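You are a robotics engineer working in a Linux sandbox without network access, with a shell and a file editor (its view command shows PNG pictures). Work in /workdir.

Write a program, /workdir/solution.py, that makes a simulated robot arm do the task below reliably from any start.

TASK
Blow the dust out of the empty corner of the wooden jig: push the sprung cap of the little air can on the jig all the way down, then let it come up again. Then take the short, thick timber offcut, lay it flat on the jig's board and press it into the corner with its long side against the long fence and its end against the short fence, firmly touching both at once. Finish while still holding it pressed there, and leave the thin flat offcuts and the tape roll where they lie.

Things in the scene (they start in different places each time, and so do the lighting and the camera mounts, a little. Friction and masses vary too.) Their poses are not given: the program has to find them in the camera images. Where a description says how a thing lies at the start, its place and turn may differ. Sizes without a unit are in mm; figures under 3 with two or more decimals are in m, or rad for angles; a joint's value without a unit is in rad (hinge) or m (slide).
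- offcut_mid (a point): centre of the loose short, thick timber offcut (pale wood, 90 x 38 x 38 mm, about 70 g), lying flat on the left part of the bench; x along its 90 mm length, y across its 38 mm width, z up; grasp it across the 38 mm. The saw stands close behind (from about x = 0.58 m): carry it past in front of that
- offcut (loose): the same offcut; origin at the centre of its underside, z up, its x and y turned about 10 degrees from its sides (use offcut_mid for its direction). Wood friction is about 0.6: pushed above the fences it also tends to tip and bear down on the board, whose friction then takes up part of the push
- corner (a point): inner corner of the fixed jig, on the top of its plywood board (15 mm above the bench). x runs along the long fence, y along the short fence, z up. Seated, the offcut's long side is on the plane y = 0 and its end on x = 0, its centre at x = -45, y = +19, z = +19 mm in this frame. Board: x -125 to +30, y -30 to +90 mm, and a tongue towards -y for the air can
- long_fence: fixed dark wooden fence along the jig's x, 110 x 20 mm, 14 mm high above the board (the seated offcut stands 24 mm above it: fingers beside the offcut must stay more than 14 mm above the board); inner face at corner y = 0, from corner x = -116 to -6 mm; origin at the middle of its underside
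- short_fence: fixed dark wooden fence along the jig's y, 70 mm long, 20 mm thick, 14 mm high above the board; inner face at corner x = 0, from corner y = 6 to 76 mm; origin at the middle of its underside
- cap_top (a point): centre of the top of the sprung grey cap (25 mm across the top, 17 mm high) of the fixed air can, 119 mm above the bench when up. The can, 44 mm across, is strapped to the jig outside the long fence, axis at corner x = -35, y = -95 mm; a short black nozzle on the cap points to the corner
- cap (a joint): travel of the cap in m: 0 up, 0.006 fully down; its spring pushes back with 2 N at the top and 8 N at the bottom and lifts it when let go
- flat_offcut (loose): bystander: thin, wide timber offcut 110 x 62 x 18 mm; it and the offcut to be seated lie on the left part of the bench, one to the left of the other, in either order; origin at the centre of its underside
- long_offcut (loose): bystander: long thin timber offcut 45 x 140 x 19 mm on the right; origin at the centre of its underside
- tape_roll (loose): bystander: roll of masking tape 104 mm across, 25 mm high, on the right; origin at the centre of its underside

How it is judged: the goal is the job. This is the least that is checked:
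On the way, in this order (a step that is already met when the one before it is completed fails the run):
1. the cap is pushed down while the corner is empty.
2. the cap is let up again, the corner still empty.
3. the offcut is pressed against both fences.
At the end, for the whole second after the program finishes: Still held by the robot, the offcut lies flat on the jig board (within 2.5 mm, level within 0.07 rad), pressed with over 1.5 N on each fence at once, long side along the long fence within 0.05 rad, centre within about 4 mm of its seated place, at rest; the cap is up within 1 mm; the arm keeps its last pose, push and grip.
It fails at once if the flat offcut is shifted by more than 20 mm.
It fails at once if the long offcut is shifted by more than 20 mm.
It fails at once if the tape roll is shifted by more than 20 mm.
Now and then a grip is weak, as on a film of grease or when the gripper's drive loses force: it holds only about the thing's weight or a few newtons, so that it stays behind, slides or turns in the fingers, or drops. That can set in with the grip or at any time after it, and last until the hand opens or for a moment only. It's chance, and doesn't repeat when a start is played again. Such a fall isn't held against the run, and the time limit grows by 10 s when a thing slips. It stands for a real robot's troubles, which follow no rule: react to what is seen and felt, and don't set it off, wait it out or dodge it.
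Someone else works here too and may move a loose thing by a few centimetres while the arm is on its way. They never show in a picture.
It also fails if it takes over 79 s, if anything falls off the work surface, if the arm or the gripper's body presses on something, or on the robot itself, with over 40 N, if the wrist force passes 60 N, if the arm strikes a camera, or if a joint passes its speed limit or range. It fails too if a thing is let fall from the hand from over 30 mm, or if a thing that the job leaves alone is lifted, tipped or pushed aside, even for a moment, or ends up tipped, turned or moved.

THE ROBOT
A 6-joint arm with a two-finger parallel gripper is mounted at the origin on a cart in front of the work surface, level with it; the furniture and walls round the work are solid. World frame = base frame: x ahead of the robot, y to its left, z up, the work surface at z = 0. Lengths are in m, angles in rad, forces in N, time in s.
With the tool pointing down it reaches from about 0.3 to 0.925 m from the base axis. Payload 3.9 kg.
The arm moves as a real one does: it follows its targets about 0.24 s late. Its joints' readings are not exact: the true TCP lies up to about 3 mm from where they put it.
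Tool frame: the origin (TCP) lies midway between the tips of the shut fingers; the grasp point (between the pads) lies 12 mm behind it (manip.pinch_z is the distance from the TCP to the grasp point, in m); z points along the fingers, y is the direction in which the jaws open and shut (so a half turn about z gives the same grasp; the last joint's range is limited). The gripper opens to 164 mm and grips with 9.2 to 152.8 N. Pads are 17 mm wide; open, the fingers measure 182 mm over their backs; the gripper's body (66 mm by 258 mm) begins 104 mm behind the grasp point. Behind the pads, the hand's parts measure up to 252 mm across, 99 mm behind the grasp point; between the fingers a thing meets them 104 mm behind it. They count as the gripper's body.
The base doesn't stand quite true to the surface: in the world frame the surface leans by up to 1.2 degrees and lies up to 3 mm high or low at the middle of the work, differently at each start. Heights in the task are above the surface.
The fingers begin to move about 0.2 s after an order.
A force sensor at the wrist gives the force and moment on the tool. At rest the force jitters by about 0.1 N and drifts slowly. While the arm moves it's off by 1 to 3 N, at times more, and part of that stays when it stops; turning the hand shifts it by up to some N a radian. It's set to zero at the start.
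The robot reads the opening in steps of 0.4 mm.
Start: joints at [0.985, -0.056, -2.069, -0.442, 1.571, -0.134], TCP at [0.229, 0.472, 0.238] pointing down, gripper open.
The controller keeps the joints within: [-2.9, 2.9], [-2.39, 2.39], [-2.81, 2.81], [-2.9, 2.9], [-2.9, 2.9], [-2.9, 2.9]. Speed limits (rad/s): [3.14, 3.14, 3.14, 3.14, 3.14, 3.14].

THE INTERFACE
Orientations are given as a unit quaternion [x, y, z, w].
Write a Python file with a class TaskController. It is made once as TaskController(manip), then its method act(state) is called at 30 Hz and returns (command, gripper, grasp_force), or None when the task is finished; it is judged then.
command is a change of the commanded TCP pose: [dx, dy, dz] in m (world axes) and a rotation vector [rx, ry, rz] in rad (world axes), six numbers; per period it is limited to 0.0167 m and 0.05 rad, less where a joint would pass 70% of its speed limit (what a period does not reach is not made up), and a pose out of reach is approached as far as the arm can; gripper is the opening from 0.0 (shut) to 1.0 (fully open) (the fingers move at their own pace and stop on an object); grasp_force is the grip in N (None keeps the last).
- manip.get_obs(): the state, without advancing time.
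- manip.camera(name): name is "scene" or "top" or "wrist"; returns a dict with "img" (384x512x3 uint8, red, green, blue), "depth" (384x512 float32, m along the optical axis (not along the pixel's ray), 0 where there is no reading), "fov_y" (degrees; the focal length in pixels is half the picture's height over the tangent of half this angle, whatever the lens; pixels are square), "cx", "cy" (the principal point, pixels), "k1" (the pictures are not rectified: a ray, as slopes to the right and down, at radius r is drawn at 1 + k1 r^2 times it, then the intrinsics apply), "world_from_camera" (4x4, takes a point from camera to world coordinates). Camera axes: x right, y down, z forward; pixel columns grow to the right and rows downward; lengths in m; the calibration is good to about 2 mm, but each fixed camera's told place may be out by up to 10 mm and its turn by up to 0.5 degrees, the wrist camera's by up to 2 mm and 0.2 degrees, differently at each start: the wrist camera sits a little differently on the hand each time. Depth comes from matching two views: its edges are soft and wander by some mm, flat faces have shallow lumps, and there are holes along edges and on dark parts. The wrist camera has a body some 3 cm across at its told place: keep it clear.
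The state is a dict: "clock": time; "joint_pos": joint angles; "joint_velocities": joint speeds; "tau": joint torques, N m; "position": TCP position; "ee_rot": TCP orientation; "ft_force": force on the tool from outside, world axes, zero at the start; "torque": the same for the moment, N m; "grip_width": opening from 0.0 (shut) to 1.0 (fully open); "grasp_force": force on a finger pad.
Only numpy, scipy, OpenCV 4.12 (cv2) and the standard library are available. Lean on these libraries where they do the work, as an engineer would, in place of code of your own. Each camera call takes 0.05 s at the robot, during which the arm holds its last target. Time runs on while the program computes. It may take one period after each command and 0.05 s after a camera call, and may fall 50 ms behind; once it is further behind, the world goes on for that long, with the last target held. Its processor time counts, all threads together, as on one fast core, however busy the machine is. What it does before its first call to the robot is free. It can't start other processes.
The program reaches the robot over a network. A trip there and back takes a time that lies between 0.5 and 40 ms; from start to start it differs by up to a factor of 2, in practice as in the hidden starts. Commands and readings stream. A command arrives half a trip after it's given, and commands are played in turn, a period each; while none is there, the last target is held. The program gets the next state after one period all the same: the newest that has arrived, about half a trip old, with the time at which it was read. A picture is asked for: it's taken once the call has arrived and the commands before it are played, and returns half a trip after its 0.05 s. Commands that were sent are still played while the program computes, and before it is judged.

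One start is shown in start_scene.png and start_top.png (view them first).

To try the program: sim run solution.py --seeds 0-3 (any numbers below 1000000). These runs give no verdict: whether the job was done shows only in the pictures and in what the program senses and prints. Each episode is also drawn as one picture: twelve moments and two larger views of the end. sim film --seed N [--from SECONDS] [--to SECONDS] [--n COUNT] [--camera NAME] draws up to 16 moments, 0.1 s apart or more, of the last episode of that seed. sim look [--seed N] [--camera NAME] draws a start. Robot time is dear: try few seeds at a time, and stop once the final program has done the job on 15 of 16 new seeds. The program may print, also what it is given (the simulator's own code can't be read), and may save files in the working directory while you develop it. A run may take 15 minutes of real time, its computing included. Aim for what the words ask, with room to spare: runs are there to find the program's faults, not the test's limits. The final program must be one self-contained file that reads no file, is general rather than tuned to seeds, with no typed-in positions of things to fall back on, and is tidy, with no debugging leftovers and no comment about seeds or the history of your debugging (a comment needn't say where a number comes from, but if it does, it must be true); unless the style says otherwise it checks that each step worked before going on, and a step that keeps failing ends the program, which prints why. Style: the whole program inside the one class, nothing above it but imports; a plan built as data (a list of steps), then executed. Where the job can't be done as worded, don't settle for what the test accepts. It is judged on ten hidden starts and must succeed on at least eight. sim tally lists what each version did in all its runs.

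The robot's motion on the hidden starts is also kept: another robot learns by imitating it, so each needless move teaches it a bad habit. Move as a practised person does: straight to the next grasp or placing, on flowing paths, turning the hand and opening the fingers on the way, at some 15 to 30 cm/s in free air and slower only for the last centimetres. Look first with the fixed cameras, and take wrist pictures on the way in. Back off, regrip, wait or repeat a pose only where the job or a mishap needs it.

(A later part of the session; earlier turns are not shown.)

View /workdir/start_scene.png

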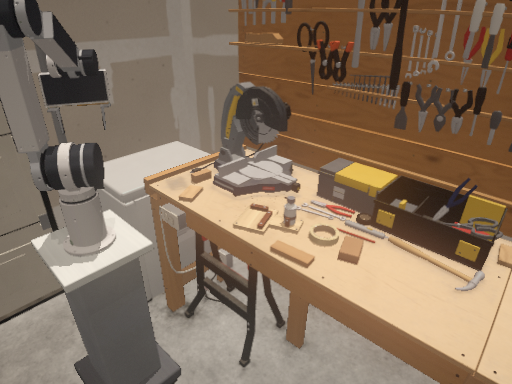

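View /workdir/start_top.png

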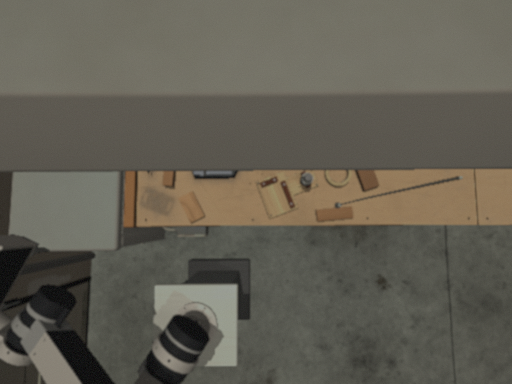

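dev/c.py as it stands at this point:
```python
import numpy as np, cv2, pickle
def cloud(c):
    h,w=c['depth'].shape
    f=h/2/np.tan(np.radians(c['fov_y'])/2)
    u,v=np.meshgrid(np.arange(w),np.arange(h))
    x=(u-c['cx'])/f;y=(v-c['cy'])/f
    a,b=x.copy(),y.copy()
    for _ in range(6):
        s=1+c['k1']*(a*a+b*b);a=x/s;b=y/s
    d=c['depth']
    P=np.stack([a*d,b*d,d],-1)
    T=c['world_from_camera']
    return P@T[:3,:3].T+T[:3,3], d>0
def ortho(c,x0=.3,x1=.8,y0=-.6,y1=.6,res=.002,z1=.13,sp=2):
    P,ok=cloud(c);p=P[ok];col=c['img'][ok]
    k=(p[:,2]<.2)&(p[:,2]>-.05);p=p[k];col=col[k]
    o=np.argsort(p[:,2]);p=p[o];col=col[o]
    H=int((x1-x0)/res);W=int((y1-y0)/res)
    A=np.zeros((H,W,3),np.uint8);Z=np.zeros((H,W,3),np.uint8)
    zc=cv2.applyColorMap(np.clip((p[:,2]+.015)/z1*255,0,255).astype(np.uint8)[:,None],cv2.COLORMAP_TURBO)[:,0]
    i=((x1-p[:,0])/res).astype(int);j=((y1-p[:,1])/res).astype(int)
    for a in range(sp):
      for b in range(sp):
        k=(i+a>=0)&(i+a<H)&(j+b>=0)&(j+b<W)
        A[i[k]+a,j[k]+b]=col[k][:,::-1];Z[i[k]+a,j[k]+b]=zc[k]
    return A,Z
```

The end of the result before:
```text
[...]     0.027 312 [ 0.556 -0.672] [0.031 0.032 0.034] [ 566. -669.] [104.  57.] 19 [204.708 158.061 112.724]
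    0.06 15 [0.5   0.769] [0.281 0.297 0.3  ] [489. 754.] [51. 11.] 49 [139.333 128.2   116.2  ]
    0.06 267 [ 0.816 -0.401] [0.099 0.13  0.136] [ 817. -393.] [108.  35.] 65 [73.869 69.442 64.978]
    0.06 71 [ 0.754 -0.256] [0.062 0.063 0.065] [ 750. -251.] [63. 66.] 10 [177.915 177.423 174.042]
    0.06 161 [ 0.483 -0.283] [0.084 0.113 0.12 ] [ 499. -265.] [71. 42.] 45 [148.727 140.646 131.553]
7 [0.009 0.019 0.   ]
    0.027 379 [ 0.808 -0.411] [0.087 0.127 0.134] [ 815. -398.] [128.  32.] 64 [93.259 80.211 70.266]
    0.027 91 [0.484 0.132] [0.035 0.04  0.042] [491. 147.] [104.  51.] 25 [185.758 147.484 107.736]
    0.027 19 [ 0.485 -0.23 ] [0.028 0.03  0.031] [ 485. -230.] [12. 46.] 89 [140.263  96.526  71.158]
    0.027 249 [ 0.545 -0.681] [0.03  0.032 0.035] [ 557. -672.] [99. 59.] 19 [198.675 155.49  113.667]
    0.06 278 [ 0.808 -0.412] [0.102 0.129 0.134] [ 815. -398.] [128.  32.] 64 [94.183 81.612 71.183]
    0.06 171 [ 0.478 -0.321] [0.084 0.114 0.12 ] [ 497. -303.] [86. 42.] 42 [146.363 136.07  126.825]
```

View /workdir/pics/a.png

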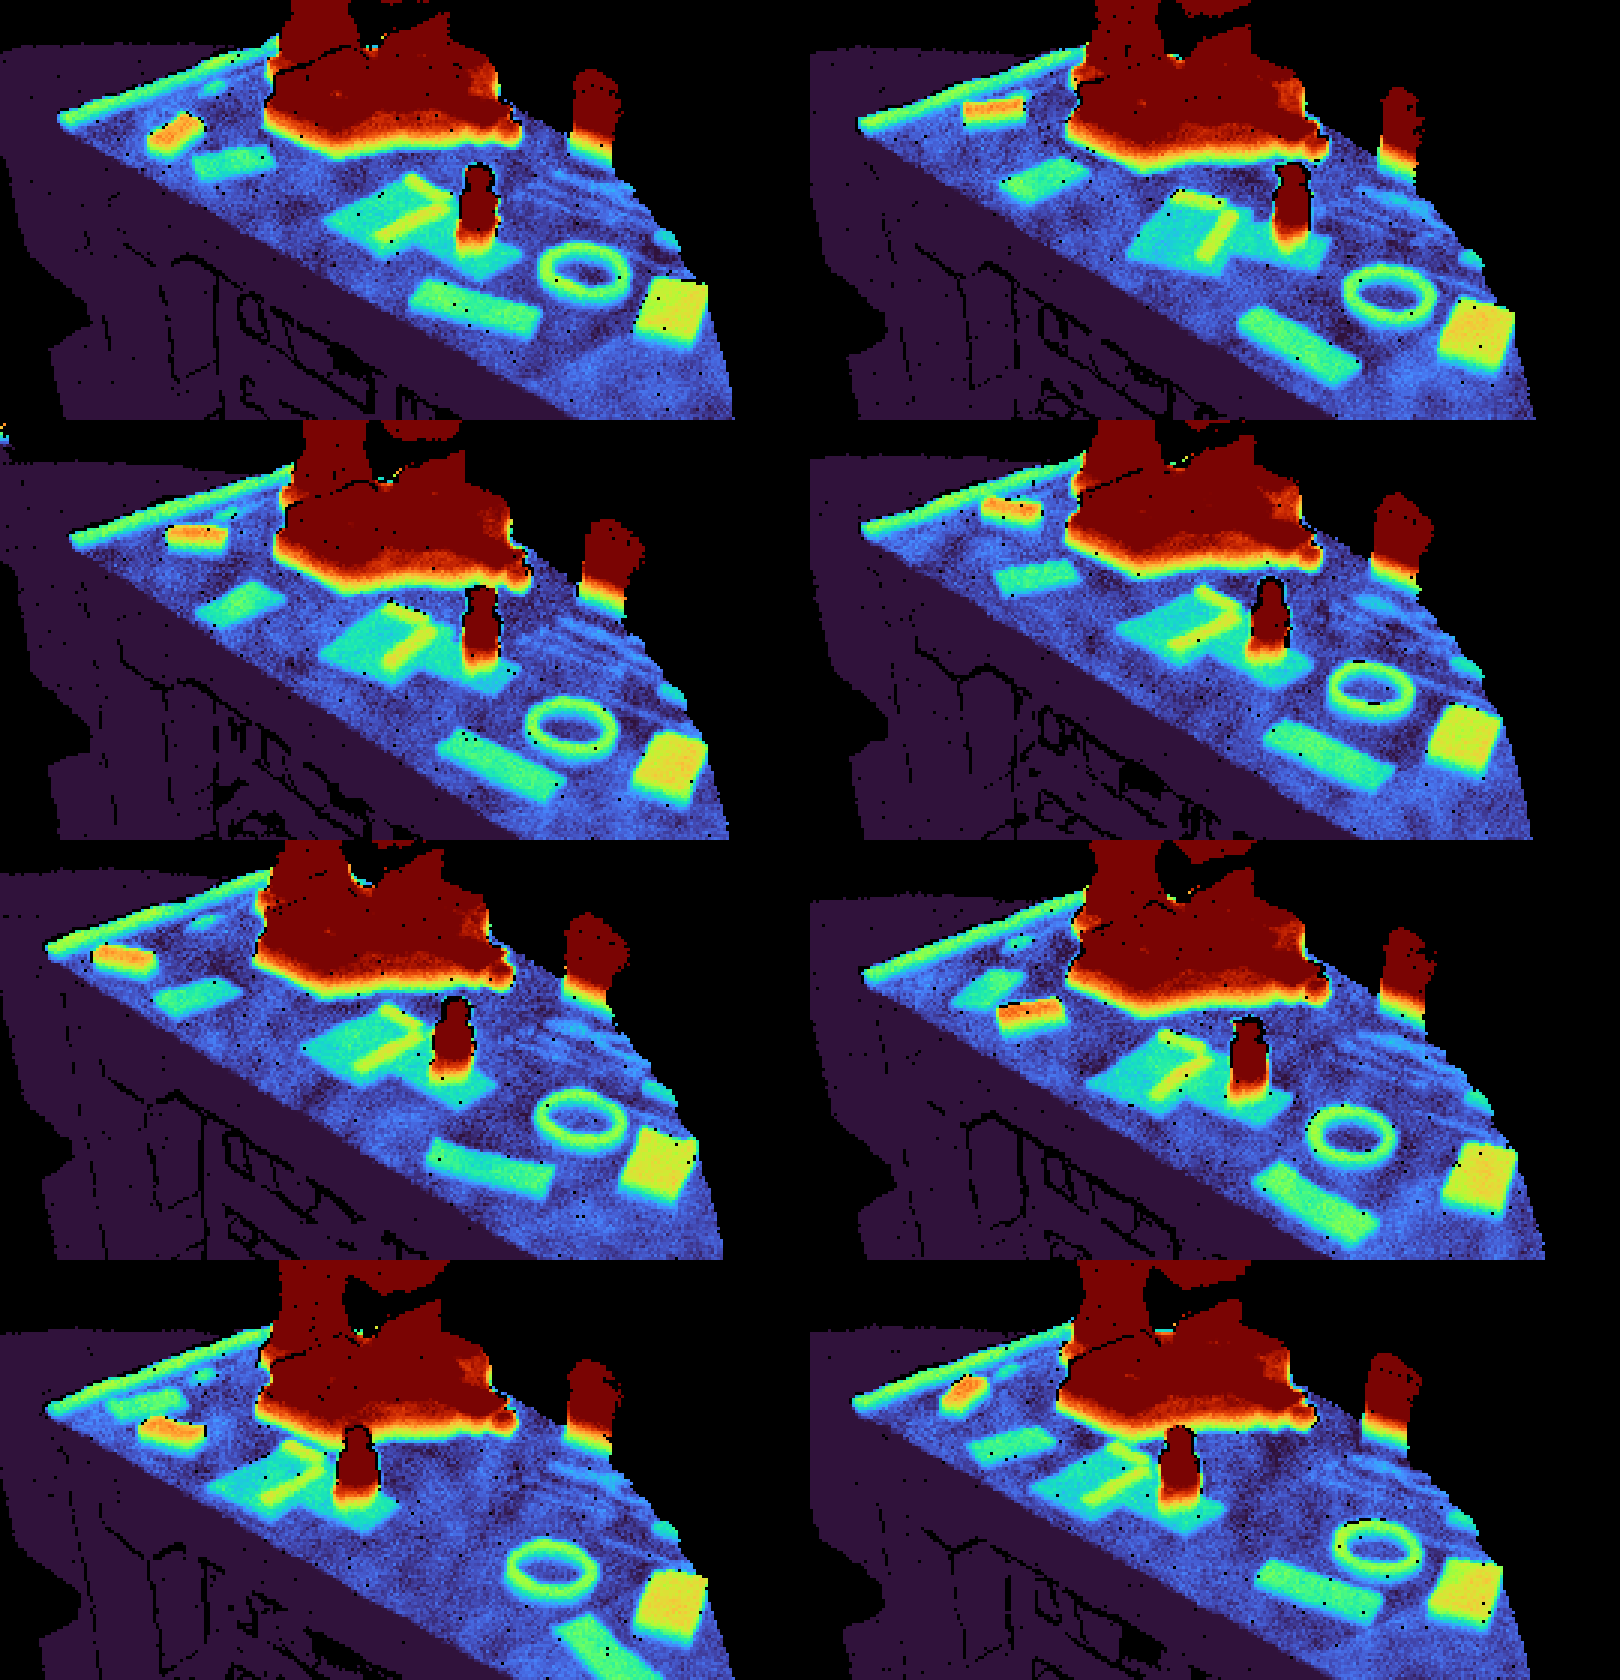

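```bash
cd /workdir/dev; cat > ex1.py <<'E'
import numpy as np, cv2, pickle, os
from scipy import ndimage as ni
from scipy.spatial.transform import Rotation as R
class TaskController:
    def __init__(s, manip):
        s.m=manip; s.g=s.run(); s.log=[]; s.pics=[]; s.p=None; s.grip=1.; s.rays={}
    def cloud(s,name):
        c=s.m.camera(name); s.pics.append((name,s.st['clock'],c,s.st))
        if name not in s.rays:
            f=192/np.tan(np.radians(c['fov_y'])/2)
            u,v=np.meshgrid(np.arange(512),np.arange(384))
            x=(u-c['cx'])/f;y=(v-c['cy'])/f;a,b=x,y
            for _ in range(4):
                k=1+c['k1']*(a*a+b*b);a=x/k;b=y/k
            s.rays[name]=np.dstack([a,b,np.ones_like(a)])
        T=c['world_from_camera'];d=c['depth']
        return (s.rays[name]*d[...,None])@T[:3,:3].T+T[:3,3],d>0
    def act(s,st):
        s.st=st
        if s.p is None:
            s.p=st['position'].copy();s.r=R.from_quat(st['ee_rot']);M=s.r.as_matrix();s.yaw=np.arctan2(M[1,0],M[0,0])
        p0=s.p.copy();r0=s.r
        try: next(s.g)
        except StopIteration:
            pickle.dump((s.log,s.pics),open('/workdir/data/ex%02d.pkl'%len(os.listdir('/workdir/data')),'wb'));return None
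        s.r=R.from_euler('xz',[np.pi,s.yaw])
        s.log.append((st,s.p.copy(),s.yaw,s.grip))
        return np.r_[s.p-p0,(s.r*r0.inv()).as_rotvec()],s.grip,60.
    def move(s,g,yaw,T,every=0):
        p0=s.p.copy();y0=s.yaw;n=int(T*30)
        for i in range(1,n+1):
            u=i/n;u=u*u*(3-2*u)
            s.p=p0+(np.array(g)-p0)*u;s.yaw=y0+(yaw-y0)*u
            if every and i%every==0: s.pics.append(('wrist',s.st['clock'],s.m.camera('wrist'),s.st))
            yield
    def wait(s,n):
        for _ in range(n): yield
    def run(s):
        P,ok=s.cloud('scene');p=P[ok]
        q=p[(abs(p[:,2])<.03)&(p[:,0]>.3)&(np.hypot(p[:,0],p[:,1])<.925)][::3]
        A=np.c_[q[:,:2],np.ones(len(q))];c=np.array([0,0,np.median(q[:,2])])
        for tol in(.015,.01,.006,.004,.004,.004):
            k=abs(A@c-q[:,2])<tol;c=np.linalg.lstsq(A[k],q[k,2],rcond=None)[0]
        h=p[:,2]-p[:,:2]@c[:2]-c[2]
        can=np.median(p[(h>.07)&(h<.13)&(p[:,0]>.35)&(p[:,0]<.63)&(p[:,1]<-.2)&(p[:,1]>-.6)],0)[:2]+[.008,.008]
        off=np.median(p[(h>.033)&(h<.045)&(p[:,0]>.35)&(p[:,0]<.55)&(p[:,1]<.2)&(p[:,1]>-.1)],0)[:2]
        s.grip=0
        yield from s.move([*can,.19],.3,4.5,10)
        yield from s.wait(20)
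        P,ok=s.cloud('wrist');p=P[ok]
        k=(np.linalg.norm(p[:,:2]-can,axis=1)<.035)&(p[:,2]>.105)&(p[:,2]<.14)
        top=np.median(p[k],0);print(can,top,k.sum())
        yield from s.move(top+[0,0,.012],.3,1.)
        yield from s.wait(15)
        f0=s.st['ft_force'][2]
        while s.st['ft_force'][2]-f0<10 and s.p[2]>top[2]-.02:
            s.p[2]-=.008/30;yield
        yield from s.wait(25)
        yield from s.move(s.p+[0,0,.06],.3,1.)
        yield from s.move([*off,.17],0,3,10)
        yield from s.wait(20);s.cloud('wrist');s.grip=.45
        yield from s.move([*off,.06],0,1.5,10)
        yield from s.wait(20);s.cloud('wrist')
E
cd ..; sim run dev/ex1.py --seeds 0; ls data pics
```

```text
seed 0: ran (20.16 s)
  peaks (forces smoothed over 0.04 s; joint_speed as a share of its limit): {'wrist_N': 42.28, 'joint_speed': 0.26}
  printed:
    [ 0.5181147  -0.44089293] [ 0.52246788 -0.43674355  0.11867504] 838
seed 0 drawn, picture: /workdir/pics/film_9_0.png
1 run
data:
ex08.pkl
start00.pkl
start01.pkl
start02.pkl
start03.pkl
start04.pkl
start05.pkl
start06.pkl
start07.pkl

pics:
a.png
film_9_0.png
i0.png
i1.png
o0.png
o1.png
```

```bash
cd /workdir/dev; cat > v4.py <<'E'
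from c import *
import sys
np.set_printoptions(precision=4,suppress=True,linewidth=220)
log,pics=pickle.load(open('../data/ex08.pkl','rb'))
for i,(st,p,yaw,g) in enumerate(log):
    if (i%8==0) or 195<i<305: print(i,'%.3f'%st['clock'],p,(st['position']-p)*1000,st['ft_force'].round(2),round(st['grip_width']*164,1),round(st['grasp_force'],1))
ims=[]
for n,t,c,st in pics[1:]:
    P,ok=cloud(c);im=cv2.applyColorMap(np.clip((P[...,2]+.005)/.14*255,0,255).astype(np.uint8),cv2.COLORMAP_TURBO);im[~ok]=0
    ims.append(np.vstack([c['img'][:260,:,::-1],im[:260]]))
print(len(ims))
sel=[5,7,9,10,11,13,16,18,20,23,25,len(ims)-1]
cv2.imwrite('../pics/a.png',np.vstack([np.hstack([ims[j] for j in sel[i:i+4]]) for i in(0,4,8)]))
E
python3 v4.py
```

View /workdir/pics/a.png

View /workdir/pics/film_9_0.png

```text
0 0.000 [0.2292 0.4721 0.2384] [-0.0473  0.1496  0.0079] [0. 0. 0.] 163.9 0.0
8 0.325 [0.2328 0.4606 0.2378] [-3.1816 11.1602  1.4766] [-0.29  0.32  0.62] 159.9 0.0
16 0.658 [0.2418 0.4324 0.2363] [-7.8846 25.5657  1.718 ] [-0.63  1.15  0.1 ] 112.2 0.0
24 0.992 [0.2552 0.3899 0.234 ] [-11.1274  36.884    2.4192] [-0.2   1.32 -0.52] 62.5 0.0
32 1.317 [0.2725 0.3352 0.2311] [-13.4629  44.534    2.8088] [-1.28  0.26 -0.8 ] 13.9 0.0
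40 1.642 [0.2929 0.2707 0.2277] [-14.6215  49.6312   3.1968] [ 1.29 -0.92  1.76] 0.4 0.0
48 1.908 [0.3157 0.1987 0.2239] [-20.5333  68.7069   4.1596] [0.43 0.32 0.05] 0.4 0.0
56 2.242 [0.3402 0.1213 0.2198] [-21.2259  71.2147   4.1849] [0.25 0.23 0.25] 0.4 0.0
64 2.575 [0.3656 0.041  0.2155] [-21.2362  70.0998   3.6548] [-0.73  0.66 -0.08] 0.4 0.0
72 2.900 [ 0.3913 -0.04    0.2112] [-20.9379  67.4062   2.7533] [ 0.96 -1.2   0.33] 0.4 0.0
80 3.233 [ 0.4164 -0.1195  0.207 ] [-18.6649  60.7849   2.8411] [ 1.94 -2.67 -0.9 ] 0.4 0.0
88 3.500 [ 0.4403 -0.1951  0.203 ] [-23.4487  74.1728   3.6789] [ 1.14  0.99 -1.22] 0.4 0.0
96 3.833 [ 0.4623 -0.2646  0.1993] [-21.1913  65.8406   3.3753] [1.   0.1  0.51] 0.4 0.0
104 4.158 [ 0.4816 -0.3257  0.1961] [-18.1535  55.4672   2.8203] [ 0.47 -1.98 -0.81] 0.4 0.0
112 4.483 [ 0.4976 -0.376   0.1934] [-13.8462  42.3004   2.5498] [ 0.39 -0.02 -0.74] 0.4 0.0
120 4.817 [ 0.5094 -0.4135  0.1915] [-9.7044 28.6156  1.719 ] [ 1.14 -1.73 -0.66] 0.4 0.0
128 5.083 [ 0.5165 -0.4356  0.1903] [-7.2953 22.4352  1.4408] [ 0.53 -0.45 -1.06] 0.4 0.0
136 5.417 [ 0.5181 -0.4409  0.19  ] [-1.728   5.7104  0.396 ] [ 0.32 -0.33 -0.79] 0.4 0.0
144 5.683 [ 0.5181 -0.4409  0.19  ] [-0.1143  0.8583  0.167 ] [ 0.72 -0.38  0.  ] 0.4 0.0
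152 5.950 [ 0.5181 -0.4409  0.19  ] [0.0702 0.2149 0.1777] [ 0.79 -0.31 -0.28] 0.4 0.0
160 6.275 [ 0.5186 -0.4405  0.1838] [-0.4082 -0.2665  6.1701] [ 0.47 -0.13 -0.07] 0.4 0.0
168 6.542 [ 0.5201 -0.439   0.1633] [-1.4057 -2.1225 19.5742] [-0.19 -1.01  0.34] 0.4 0.0
176 6.808 [ 0.5217 -0.4375  0.1411] [-1.6173 -1.7643 21.7911] [ 0.72 -0.95 -0.23] 0.4 0.0
184 7.075 [ 0.5225 -0.4367  0.1307] [-0.8073 -0.7192 11.3232] [ 0.54 -0.17  0.18] 0.4 0.0
192 7.342 [ 0.5225 -0.4367  0.1307] [-0.0304  0.03    1.6437] [ 0.93 -0.8  -0.4 ] 0.4 0.0
196 7.475 [ 0.5225 -0.4367  0.1307] [0.0545 0.0228 0.7179] [ 0.79 -0.49 -0.42] 0.4 0.0
197 7.508 [ 0.5225 -0.4367  0.1307] [0.0919 0.0626 0.6143] [ 0.72 -0.28 -0.32] 0.4 0.0
198 7.542 [ 0.5225 -0.4367  0.1307] [0.1135 0.0453 0.568 ] [ 0.94 -0.04 -0.16] 0.4 0.0
199 7.575 [ 0.5225 -0.4367  0.1307] [0.1275 0.0476 0.4779] [ 0.9  -0.24 -0.28] 0.4 0.0
200 7.608 [ 0.5225 -0.4367  0.1304] [0.1007 0.0603 0.6564] [ 0.9  -0.31 -0.28] 0.4 0.0
201 7.642 [ 0.5225 -0.4367  0.1301] [0.113  0.0468 0.9276] [ 0.93 -0.23 -0.21] 0.4 0.0
202 7.675 [ 0.5225 -0.4367  0.1299] [0.1043 0.0581 1.1413] [ 0.81 -0.23 -0.2 ] 0.4 0.0
203 7.708 [ 0.5225 -0.4367  0.1296] [0.1047 0.0516 1.3708] [ 0.81 -0.16 -0.18] 0.4 0.0
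204 7.742 [ 0.5225 -0.4367  0.1293] [0.1156 0.0952 1.5673] [ 0.89 -0.12 -0.13] 0.4 0.0
205 7.775 [ 0.5225 -0.4367  0.1291] [0.1052 0.0574 1.7576] [ 0.94 -0.05 -0.17] 0.4 0.0
206 7.808 [ 0.5225 -0.4367  0.1288] [0.0806 0.0881 1.827 ] [ 1.06 -0.13 -0.27] 0.4 0.0
207 7.842 [ 0.5225 -0.4367  0.1285] [0.1296 0.0854 2.0042] [ 1.03 -0.2   0.01] 0.4 0.0
208 7.875 [ 0.5225 -0.4367  0.1283] [0.114  0.0881 2.0748] [0.99 0.03 0.01] 0.4 0.0
209 7.908 [ 0.5225 -0.4367  0.128 ] [0.0861 0.0929 2.0872] [0.88 0.03 0.11] 0.4 0.0
210 7.942 [ 0.5225 -0.4367  0.1277] [0.0707 0.0823 2.1528] [ 0.73 -0.11  0.01] 0.4 0.0
211 7.975 [ 0.5225 -0.4367  0.1275] [0.0884 0.12   2.1703] [ 0.5  -0.46 -0.17] 0.4 0.0
212 8.008 [ 0.5225 -0.4367  0.1272] [0.0804 0.1464 2.1777] [ 0.57 -0.48 -0.  ] 0.4 0.0
213 8.042 [ 0.5225 -0.4367  0.1269] [0.1025 0.1299 2.2226] [ 0.68 -0.1  -0.12] 0.4 0.0
214 8.075 [ 0.5225 -0.4367  0.1267] [0.0955 0.1351 2.2577] [ 0.92  0.13 -0.11] 0.4 0.0
215 8.108 [ 0.5225 -0.4367  0.1264] [0.0722 0.149  2.1961] [ 0.85 -0.19  0.09] 0.4 0.0
216 8.142 [ 0.5225 -0.4367  0.1261] [0.0224 0.1135 2.2076] [ 0.49 -0.24  0.13] 0.4 0.0
217 8.175 [ 0.5225 -0.4367  0.1259] [0.0929 0.0941 2.2937] [ 0.55 -0.05  0.01] 0.4 0.0
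218 8.208 [ 0.5225 -0.4367  0.1256] [0.0531 0.1226 2.2358] [ 0.29 -0.16  0.33] 0.4 0.0
219 8.242 [ 0.5225 -0.4367  0.1253] [0.0314 0.1347 2.1943] [ 0.47 -0.38  0.28] 0.4 0.0
220 8.275 [ 0.5225 -0.4367  0.1251] [0.078  0.1094 2.2885] [ 0.58 -0.31  0.05] 0.4 0.0
221 8.308 [ 0.5225 -0.4367  0.1248] [0.0685 0.1235 2.2525] [ 0.32 -0.52  0.21] 0.4 0.0
222 8.342 [ 0.5225 -0.4367  0.1245] [0.0886 0.1397 2.2579] [ 0.26 -0.58  0.7 ] 0.4 0.0
223 8.375 [ 0.5225 -0.4367  0.1243] [0.0908 0.1432 2.2547] [ 0.4  -0.72 -0.07] 0.4 0.0
224 8.408 [ 0.5225 -0.4367  0.124 ] [0.0627 0.1621 2.2656] [ 0.27 -0.47  0.2 ] 0.4 0.0
225 8.442 [ 0.5225 -0.4367  0.1237] [0.0406 0.1468 2.2492] [ 0.1  -0.46  0.14] 0.4 0.0
226 8.475 [ 0.5225 -0.4367  0.1235] [0.0708 0.1537 2.2452] [ 0.43 -0.54  0.24] 0.4 0.0
227 8.508 [ 0.5225 -0.4367  0.1232] [0.099  0.1313 2.2866] [ 0.59  0.14 -0.04] 0.4 0.0
228 8.542 [ 0.5225 -0.4367  0.1229] [0.0609 0.0932 2.2778] [ 0.7  -0.17 -0.03] 0.4 0.0
229 8.575 [ 0.5225 -0.4367  0.1227] [0.0812 0.1069 2.2697] [ 0.58 -0.4  -0.23] 0.4 0.0
230 8.608 [ 0.5225 -0.4367  0.1224] [0.0468 0.1202 2.2497] [ 0.51 -0.67 -0.34] 0.4 0.0
231 8.642 [ 0.5225 -0.4367  0.1221] [0.0711 0.1073 2.2618] [ 0.36 -0.73 -0.13] 0.4 0.0
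232 8.675 [ 0.5225 -0.4367  0.1219] [0.1097 0.1381 2.2862] [ 0.5  -0.54 -0.24] 0.4 0.0
233 8.708 [ 0.5225 -0.4367  0.1216] [0.0713 0.1053 2.2853] [ 0.53 -0.64  0.21] 0.4 0.0
234 8.742 [ 0.5225 -0.4367  0.1213] [0.0752 0.1243 2.2662] [ 0.74 -0.35  0.04] 0.4 0.0
235 8.775 [ 0.5225 -0.4367  0.1211] [0.0808 0.1328 2.2639] [ 1.2  -0.37 -0.18] 0.4 0.0
236 8.808 [ 0.5225 -0.4367  0.1208] [0.0596 0.1215 2.2487] [ 0.68 -0.31 -0.21] 0.4 0.0
237 8.842 [ 0.5225 -0.4367  0.1205] [0.0744 0.1232 2.2536] [ 0.45 -0.19 -0.15] 0.4 0.0
238 8.875 [ 0.5225 -0.4367  0.1203] [0.0764 0.1096 2.2899] [ 0.47 -0.3  -0.39] 0.4 0.0
239 8.908 [ 0.5225 -0.4367  0.12  ] [0.079  0.1204 2.2496] [ 0.53 -0.52  0.02] 0.4 0.0
240 8.942 [ 0.5225 -0.4367  0.1197] [0.0562 0.0938 2.2863] [ 0.27 -0.53 -0.11] 0.4 0.0
241 8.975 [ 0.5225 -0.4367  0.1195] [0.0581 0.1452 2.2299] [ 0.46 -0.93  0.24] 0.4 0.0
242 9.008 [ 0.5225 -0.4367  0.1192] [0.0568 0.1201 2.2635] [ 0.36 -0.54  0.24] 0.4 0.0
243 9.042 [ 0.5225 -0.4367  0.1189] [0.0519 0.14   2.2684] [ 0.2  -0.65  0.13] 0.4 0.0
244 9.075 [ 0.5225 -0.4367  0.1187] [0.0635 0.0957 2.2573] [ 0.25 -0.81  0.07] 0.4 0.0
245 9.108 [ 0.5225 -0.4367  0.1184] [0.0608 0.1072 2.2623] [ 0.09 -0.67 -0.14] 0.4 0.0
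246 9.142 [ 0.5225 -0.4367  0.1181] [0.0697 0.1168 2.2678] [ 0.51 -0.36  0.15] 0.4 0.0
247 9.175 [ 0.5225 -0.4367  0.1179] [0.0808 0.0808 2.2893] [ 0.43 -0.41  0.08] 0.4 0.0
248 9.208 [ 0.5225 -0.4367  0.1176] [0.0525 0.0929 2.2813] [ 0.2  -0.8  -0.14] 0.4 0.0
249 9.242 [ 0.5225 -0.4367  0.1173] [0.0463 0.129  2.2271] [ 0.36 -0.35 -0.  ] 0.4 0.0
250 9.275 [ 0.5225 -0.4367  0.1171] [0.0719 0.1247 2.2796] [ 0.48 -0.28  0.5 ] 0.4 0.0
251 9.308 [ 0.5225 -0.4367  0.1168] [0.0682 0.1458 2.2682] [ 0.51 -0.69  0.08] 0.4 0.0
252 9.342 [ 0.5225 -0.4367  0.1165] [0.0647 0.1363 2.2704] [ 0.87 -0.18  0.08] 0.4 0.0
253 9.375 [ 0.5225 -0.4367  0.1163] [0.0642 0.1289 2.2496] [ 0.81 -0.22  0.06] 0.4 0.0
254 9.408 [ 0.5225 -0.4367  0.116 ] [0.0821 0.1288 2.2779] [ 0.39 -0.31  0.23] 0.4 0.0
255 9.442 [ 0.5225 -0.4367  0.1157] [0.0818 0.1371 2.2783] [-0.39  0.5   2.11] 0.4 0.9
256 9.475 [ 0.5225 -0.4367  0.1155] [0.083  0.1203 2.3426] [-0.56  0.82  2.17] 0.4 1.0
257 9.508 [ 0.5225 -0.4367  0.1152] [0.0683 0.1166 2.3601] [-0.59  1.05  1.95] 0.4 1.2
258 9.542 [ 0.5225 -0.4367  0.1149] [0.0608 0.0978 2.3735] [-0.64  1.18  2.12] 0.4 1.3
259 9.575 [ 0.5225 -0.4367  0.1147] [0.0871 0.1042 2.3693] [-0.85  1.35  2.67] 0.4 1.4
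260 9.608 [ 0.5225 -0.4367  0.1144] [0.1233 0.0727 2.4373] [-0.75  1.33  3.4 ] 0.4 1.5
261 9.642 [ 0.5225 -0.4367  0.1141] [0.0844 0.1047 2.3784] [-0.75  1.27  3.45] 0.4 1.7
262 9.675 [ 0.5225 -0.4367  0.1139] [0.0973 0.1566 2.3799] [-1.51  1.13  3.89] 0.4 1.8
263 9.708 [ 0.5225 -0.4367  0.1136] [0.081  0.081  2.4195] [-1.91  1.43  3.64] 0.4 1.9
264 9.742 [ 0.5225 -0.4367  0.1133] [0.1015 0.1028 2.4262] [-2.04  1.62  4.07] 0.4 2.1
265 9.775 [ 0.5225 -0.4367  0.1131] [0.096  0.1359 2.4025] [-2.14  1.76  4.44] 0.4 2.2
266 9.808 [ 0.5225 -0.4367  0.1128] [0.1105 0.1362 2.403 ] [-2.2   1.82  4.75] 0.4 2.3
267 9.842 [ 0.5225 -0.4367  0.1125] [0.1081 0.1014 2.4335] [-2.2   2.27  5.33] 0.4 2.5
268 9.875 [ 0.5225 -0.4367  0.1123] [0.1263 0.1656 2.4012] [-2.53  2.55  5.37] 0.4 2.6
269 9.908 [ 0.5225 -0.4367  0.112 ] [0.1127 0.1277 2.3987] [-2.76  2.67  5.64] 0.4 2.7
270 9.942 [ 0.5225 -0.4367  0.1117] [0.1004 0.1081 2.4096] [-2.79  2.88  5.85] 0.4 2.9
271 9.975 [ 0.5225 -0.4367  0.1115] [0.1254 0.1186 2.4575] [-3.35  2.77  6.23] 0.4 3.0
272 10.008 [ 0.5225 -0.4367  0.1112] [0.1246 0.0868 2.4511] [-3.42  3.04  6.1 ] 0.4 3.1
273 10.042 [ 0.5225 -0.4367  0.1109] [0.1051 0.0782 2.4777] [-3.55  3.43  6.5 ] 0.4 3.2
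274 10.075 [ 0.5225 -0.4367  0.1107] [0.141  0.1391 2.4666] [-3.58  3.7   6.83] 0.4 3.4
275 10.108 [ 0.5225 -0.4367  0.1104] [0.1492 0.152  2.4922] [-3.64  3.77  7.28] 0.4 3.5
276 10.142 [ 0.5225 -0.4367  0.1101] [0.1378 0.1492 2.5206] [-3.58  4.25  7.23] 0.4 3.6
277 10.175 [ 0.5225 -0.4367  0.1099] [0.1327 0.1388 2.4927] [-3.68  4.18  7.6 ] 0.4 3.7
278 10.208 [ 0.5225 -0.4367  0.1096] [0.1373 0.1519 2.5474] [-4.18  4.27  7.64] 0.4 3.9
279 10.242 [ 0.5225 -0.4367  0.1096] [0.196  0.0967 2.383 ] [-6.55  6.7  13.56] 0.4 6.7
280 10.275 [ 0.5225 -0.4367  0.1096] [0.1987 0.0533 2.3114] [-9.33  8.66 17.23] 0.4 8.6
281 10.308 [ 0.5225 -0.4367  0.1096] [ 0.2573 -0.0036  2.2869] [-11.38  10.47  20.34] 0.4 10.1
282 10.342 [ 0.5225 -0.4367  0.1096] [0.3056 0.0097 2.2015] [-13.32  12.23  23.37] 0.4 11.6
283 10.375 [ 0.5225 -0.4367  0.1096] [ 0.3209 -0.0002  2.1665] [-14.81  13.57  25.88] 0.4 12.8
284 10.408 [ 0.5225 -0.4367  0.1096] [ 0.3507 -0.0075  2.1442] [-16.23  14.69  27.6 ] 0.4 13.6
285 10.442 [ 0.5225 -0.4367  0.1096] [ 0.375  -0.0034  2.1255] [-17.03  15.62  28.96] 0.4 14.2
286 10.475 [ 0.5225 -0.4367  0.1096] [ 0.3737 -0.0447  2.1174] [-17.52  15.92  29.84] 0.4 14.7
287 10.508 [ 0.5225 -0.4367  0.1096] [ 0.3803 -0.0575  2.1116] [-18.05  16.47  30.54] 0.4 15.1
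288 10.542 [ 0.5225 -0.4367  0.1096] [ 0.3851 -0.0278  2.0942] [-18.4   16.79  31.02] 0.4 15.3
289 10.575 [ 0.5225 -0.4367  0.1096] [ 0.3801 -0.0659  2.1051] [-18.91  16.97  31.48] 0.4 15.5
290 10.608 [ 0.5225 -0.4367  0.1096] [ 0.4383 -0.0457  2.118 ] [-19.02  17.07  31.63] 0.4 15.7
291 10.642 [ 0.5225 -0.4367  0.1096] [ 0.3491 -0.0733  2.053 ] [-19.22  17.19  31.87] 0.4 15.8
292 10.675 [ 0.5225 -0.4367  0.1096] [ 0.4279 -0.0788  2.1284] [-19.26  17.42  32.18] 0.4 15.8
293 10.708 [ 0.5225 -0.4367  0.1096] [ 0.4568 -0.0814  2.1543] [-19.33  17.41  32.14] 0.4 15.9
294 10.742 [ 0.5225 -0.4367  0.1096] [ 0.3912 -0.1432  2.1222] [-19.3   17.39  32.32] 0.4 15.9
295 10.775 [ 0.5225 -0.4367  0.1096] [ 0.4242 -0.0379  2.0897] [-19.36  17.61  32.37] 0.4 16.0
296 10.808 [ 0.5225 -0.4367  0.1096] [ 0.4069 -0.0518  2.0732] [-19.45  17.56  32.53] 0.4 16.0
297 10.842 [ 0.5225 -0.4367  0.1096] [ 0.3943 -0.0546  2.0795] [-19.4   17.62  32.47] 0.4 16.0
298 10.875 [ 0.5225 -0.4367  0.1096] [ 0.4201 -0.0793  2.1268] [-19.43  17.64  32.55] 0.4 16.0
299 10.908 [ 0.5225 -0.4367  0.1096] [ 0.4152 -0.0986  2.1194] [-19.34  17.67  32.57] 0.4 16.0
300 10.942 [ 0.5225 -0.4367  0.1096] [ 0.4241 -0.0329  2.0776] [-19.47  17.6   32.58] 0.4 16.0
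301 10.975 [ 0.5225 -0.4367  0.1096] [ 0.3837 -0.1013  2.0679] [-19.51  17.5   32.6 ] 0.4 16.1
302 11.008 [ 0.5225 -0.4367  0.1096] [ 0.4479 -0.0683  2.1094] [-19.5   17.68  32.56] 0.4 16.1
303 11.042 [ 0.5225 -0.4367  0.1096] [ 0.4132 -0.0616  2.0818] [-19.57  17.7   32.59] 0.4 16.1
304 11.075 [ 0.5225 -0.4367  0.1098] [ 0.4054 -0.0468  1.8646] [-19.66  17.74  32.48] 0.4 16.1
312 11.342 [ 0.5225 -0.4367  0.1226] [  0.2295   0.104  -10.6623] [-9.66  7.64 18.7 ] 0.4 9.5
320 11.608 [ 0.5225 -0.4367  0.1456] [ -0.6181   0.9733 -23.644 ] [-0.31 -0.44 -1.04] 0.4 0.0
328 11.875 [ 0.5225 -0.4367  0.1652] [  0.086    0.2455 -20.0032] [ 0.09 -1.06 -0.27] 0.4 0.0
336 12.142 [ 0.5222 -0.4351  0.1696] [ 0.491  -1.5456 -5.7982] [ 0.94 -0.57 -0.06] 0.4 0.0
344 12.475 [ 0.5191 -0.4165  0.1696] [  2.4504 -14.226    0.1364] [0.09 0.08 0.3 ] 0.4 0.0
352 12.742 [ 0.513  -0.3803  0.1697] [  5.7547 -33.376    0.1535] [ 0.47 -1.32  0.45] 0.4 0.0
360 13.075 [ 0.5047 -0.3307  0.1697] [  7.8807 -44.9143   0.2393] [ 1.6  -0.91 -0.07] 0.4 0.0
368 13.400 [ 0.4948 -0.2718  0.1697] [  9.1534 -51.3012   0.3419] [ 0.92 -1.08 -0.37] 0.4 0.0
376 13.725 [ 0.484  -0.2077  0.1698] [  9.4372 -51.8842   0.3994] [-0.51  0.37 -0.38] 0.4 0.0
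384 14.058 [ 0.473  -0.1425  0.1698] [  8.9829 -47.8438   0.4849] [0.28 2.7  0.48] 0.4 0.0
392 14.325 [ 0.4626 -0.0805  0.1699] [ 10.9374 -59.0331   0.5448] [ 0.66 -0.48 -0.55] 0.4 0.0
400 14.658 [ 0.4534 -0.0257  0.1699] [  9.5426 -50.4001   0.6587] [-0.07 -1.23 -0.24] 0.4 0.0
408 14.983 [0.4461 0.0178 0.17  ] [  7.3552 -38.1406   0.6113] [-0.22 -0.54 -0.77] 0.4 0.0
416 15.317 [0.4414 0.0457 0.17  ] [  4.3537 -21.9016   0.5558] [-0.06 -0.23 -0.55] 0.4 0.0
424 15.650 [0.44   0.0541 0.17  ] [ 1.25   -5.8685  0.1876] [ 1.37 -0.84 -0.58] 0.4 0.0
432 15.917 [0.44   0.0541 0.17  ] [ 0.2004 -0.5694  0.1232] [ 0.58 -0.29 -0.36] 0.4 0.0
440 16.183 [0.44   0.0541 0.17  ] [0.1085 0.0268 0.1522] [ 0.49 -0.48 -0.17] 0.4 0.0
448 16.508 [0.44   0.0541 0.1662] [0.0538 0.1303 3.9019] [ 0.66 -0.3  -0.04] 0.4 0.0
456 16.833 [0.44   0.0541 0.1478] [-0.0194  0.1474 15.0452] [ 0.8  -0.34  0.11] 31.4 0.0
464 17.167 [0.44   0.0541 0.1205] [ 0.2421  0.1212 20.0241] [ 0.7  -0.3   0.05] 72.8 0.0
472 17.433 [0.44   0.0541 0.0918] [ 0.3302  0.1289 27.2084] [ 0.27 -0.95 -0.81] 73.6 0.0
480 17.767 [0.44   0.0541 0.0692] [ 0.2438  0.1152 20.9176] [ 0.2  -0.54 -0.44] 73.6 0.0
488 18.092 [0.44   0.0541 0.06  ] [0.0024 0.1352 8.1458] [ 0.18 -0.77  0.13] 73.6 0.0
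496 18.358 [0.44   0.0541 0.06  ] [0.0426 0.1233 1.2682] [ 0.69 -0.97  0.07] 73.6 0.0
504 18.625 [0.44   0.0541 0.06  ] [0.0738 0.1375 0.2825] [ 0.67 -0.66 -0.16] 73.6 0.0
29
```

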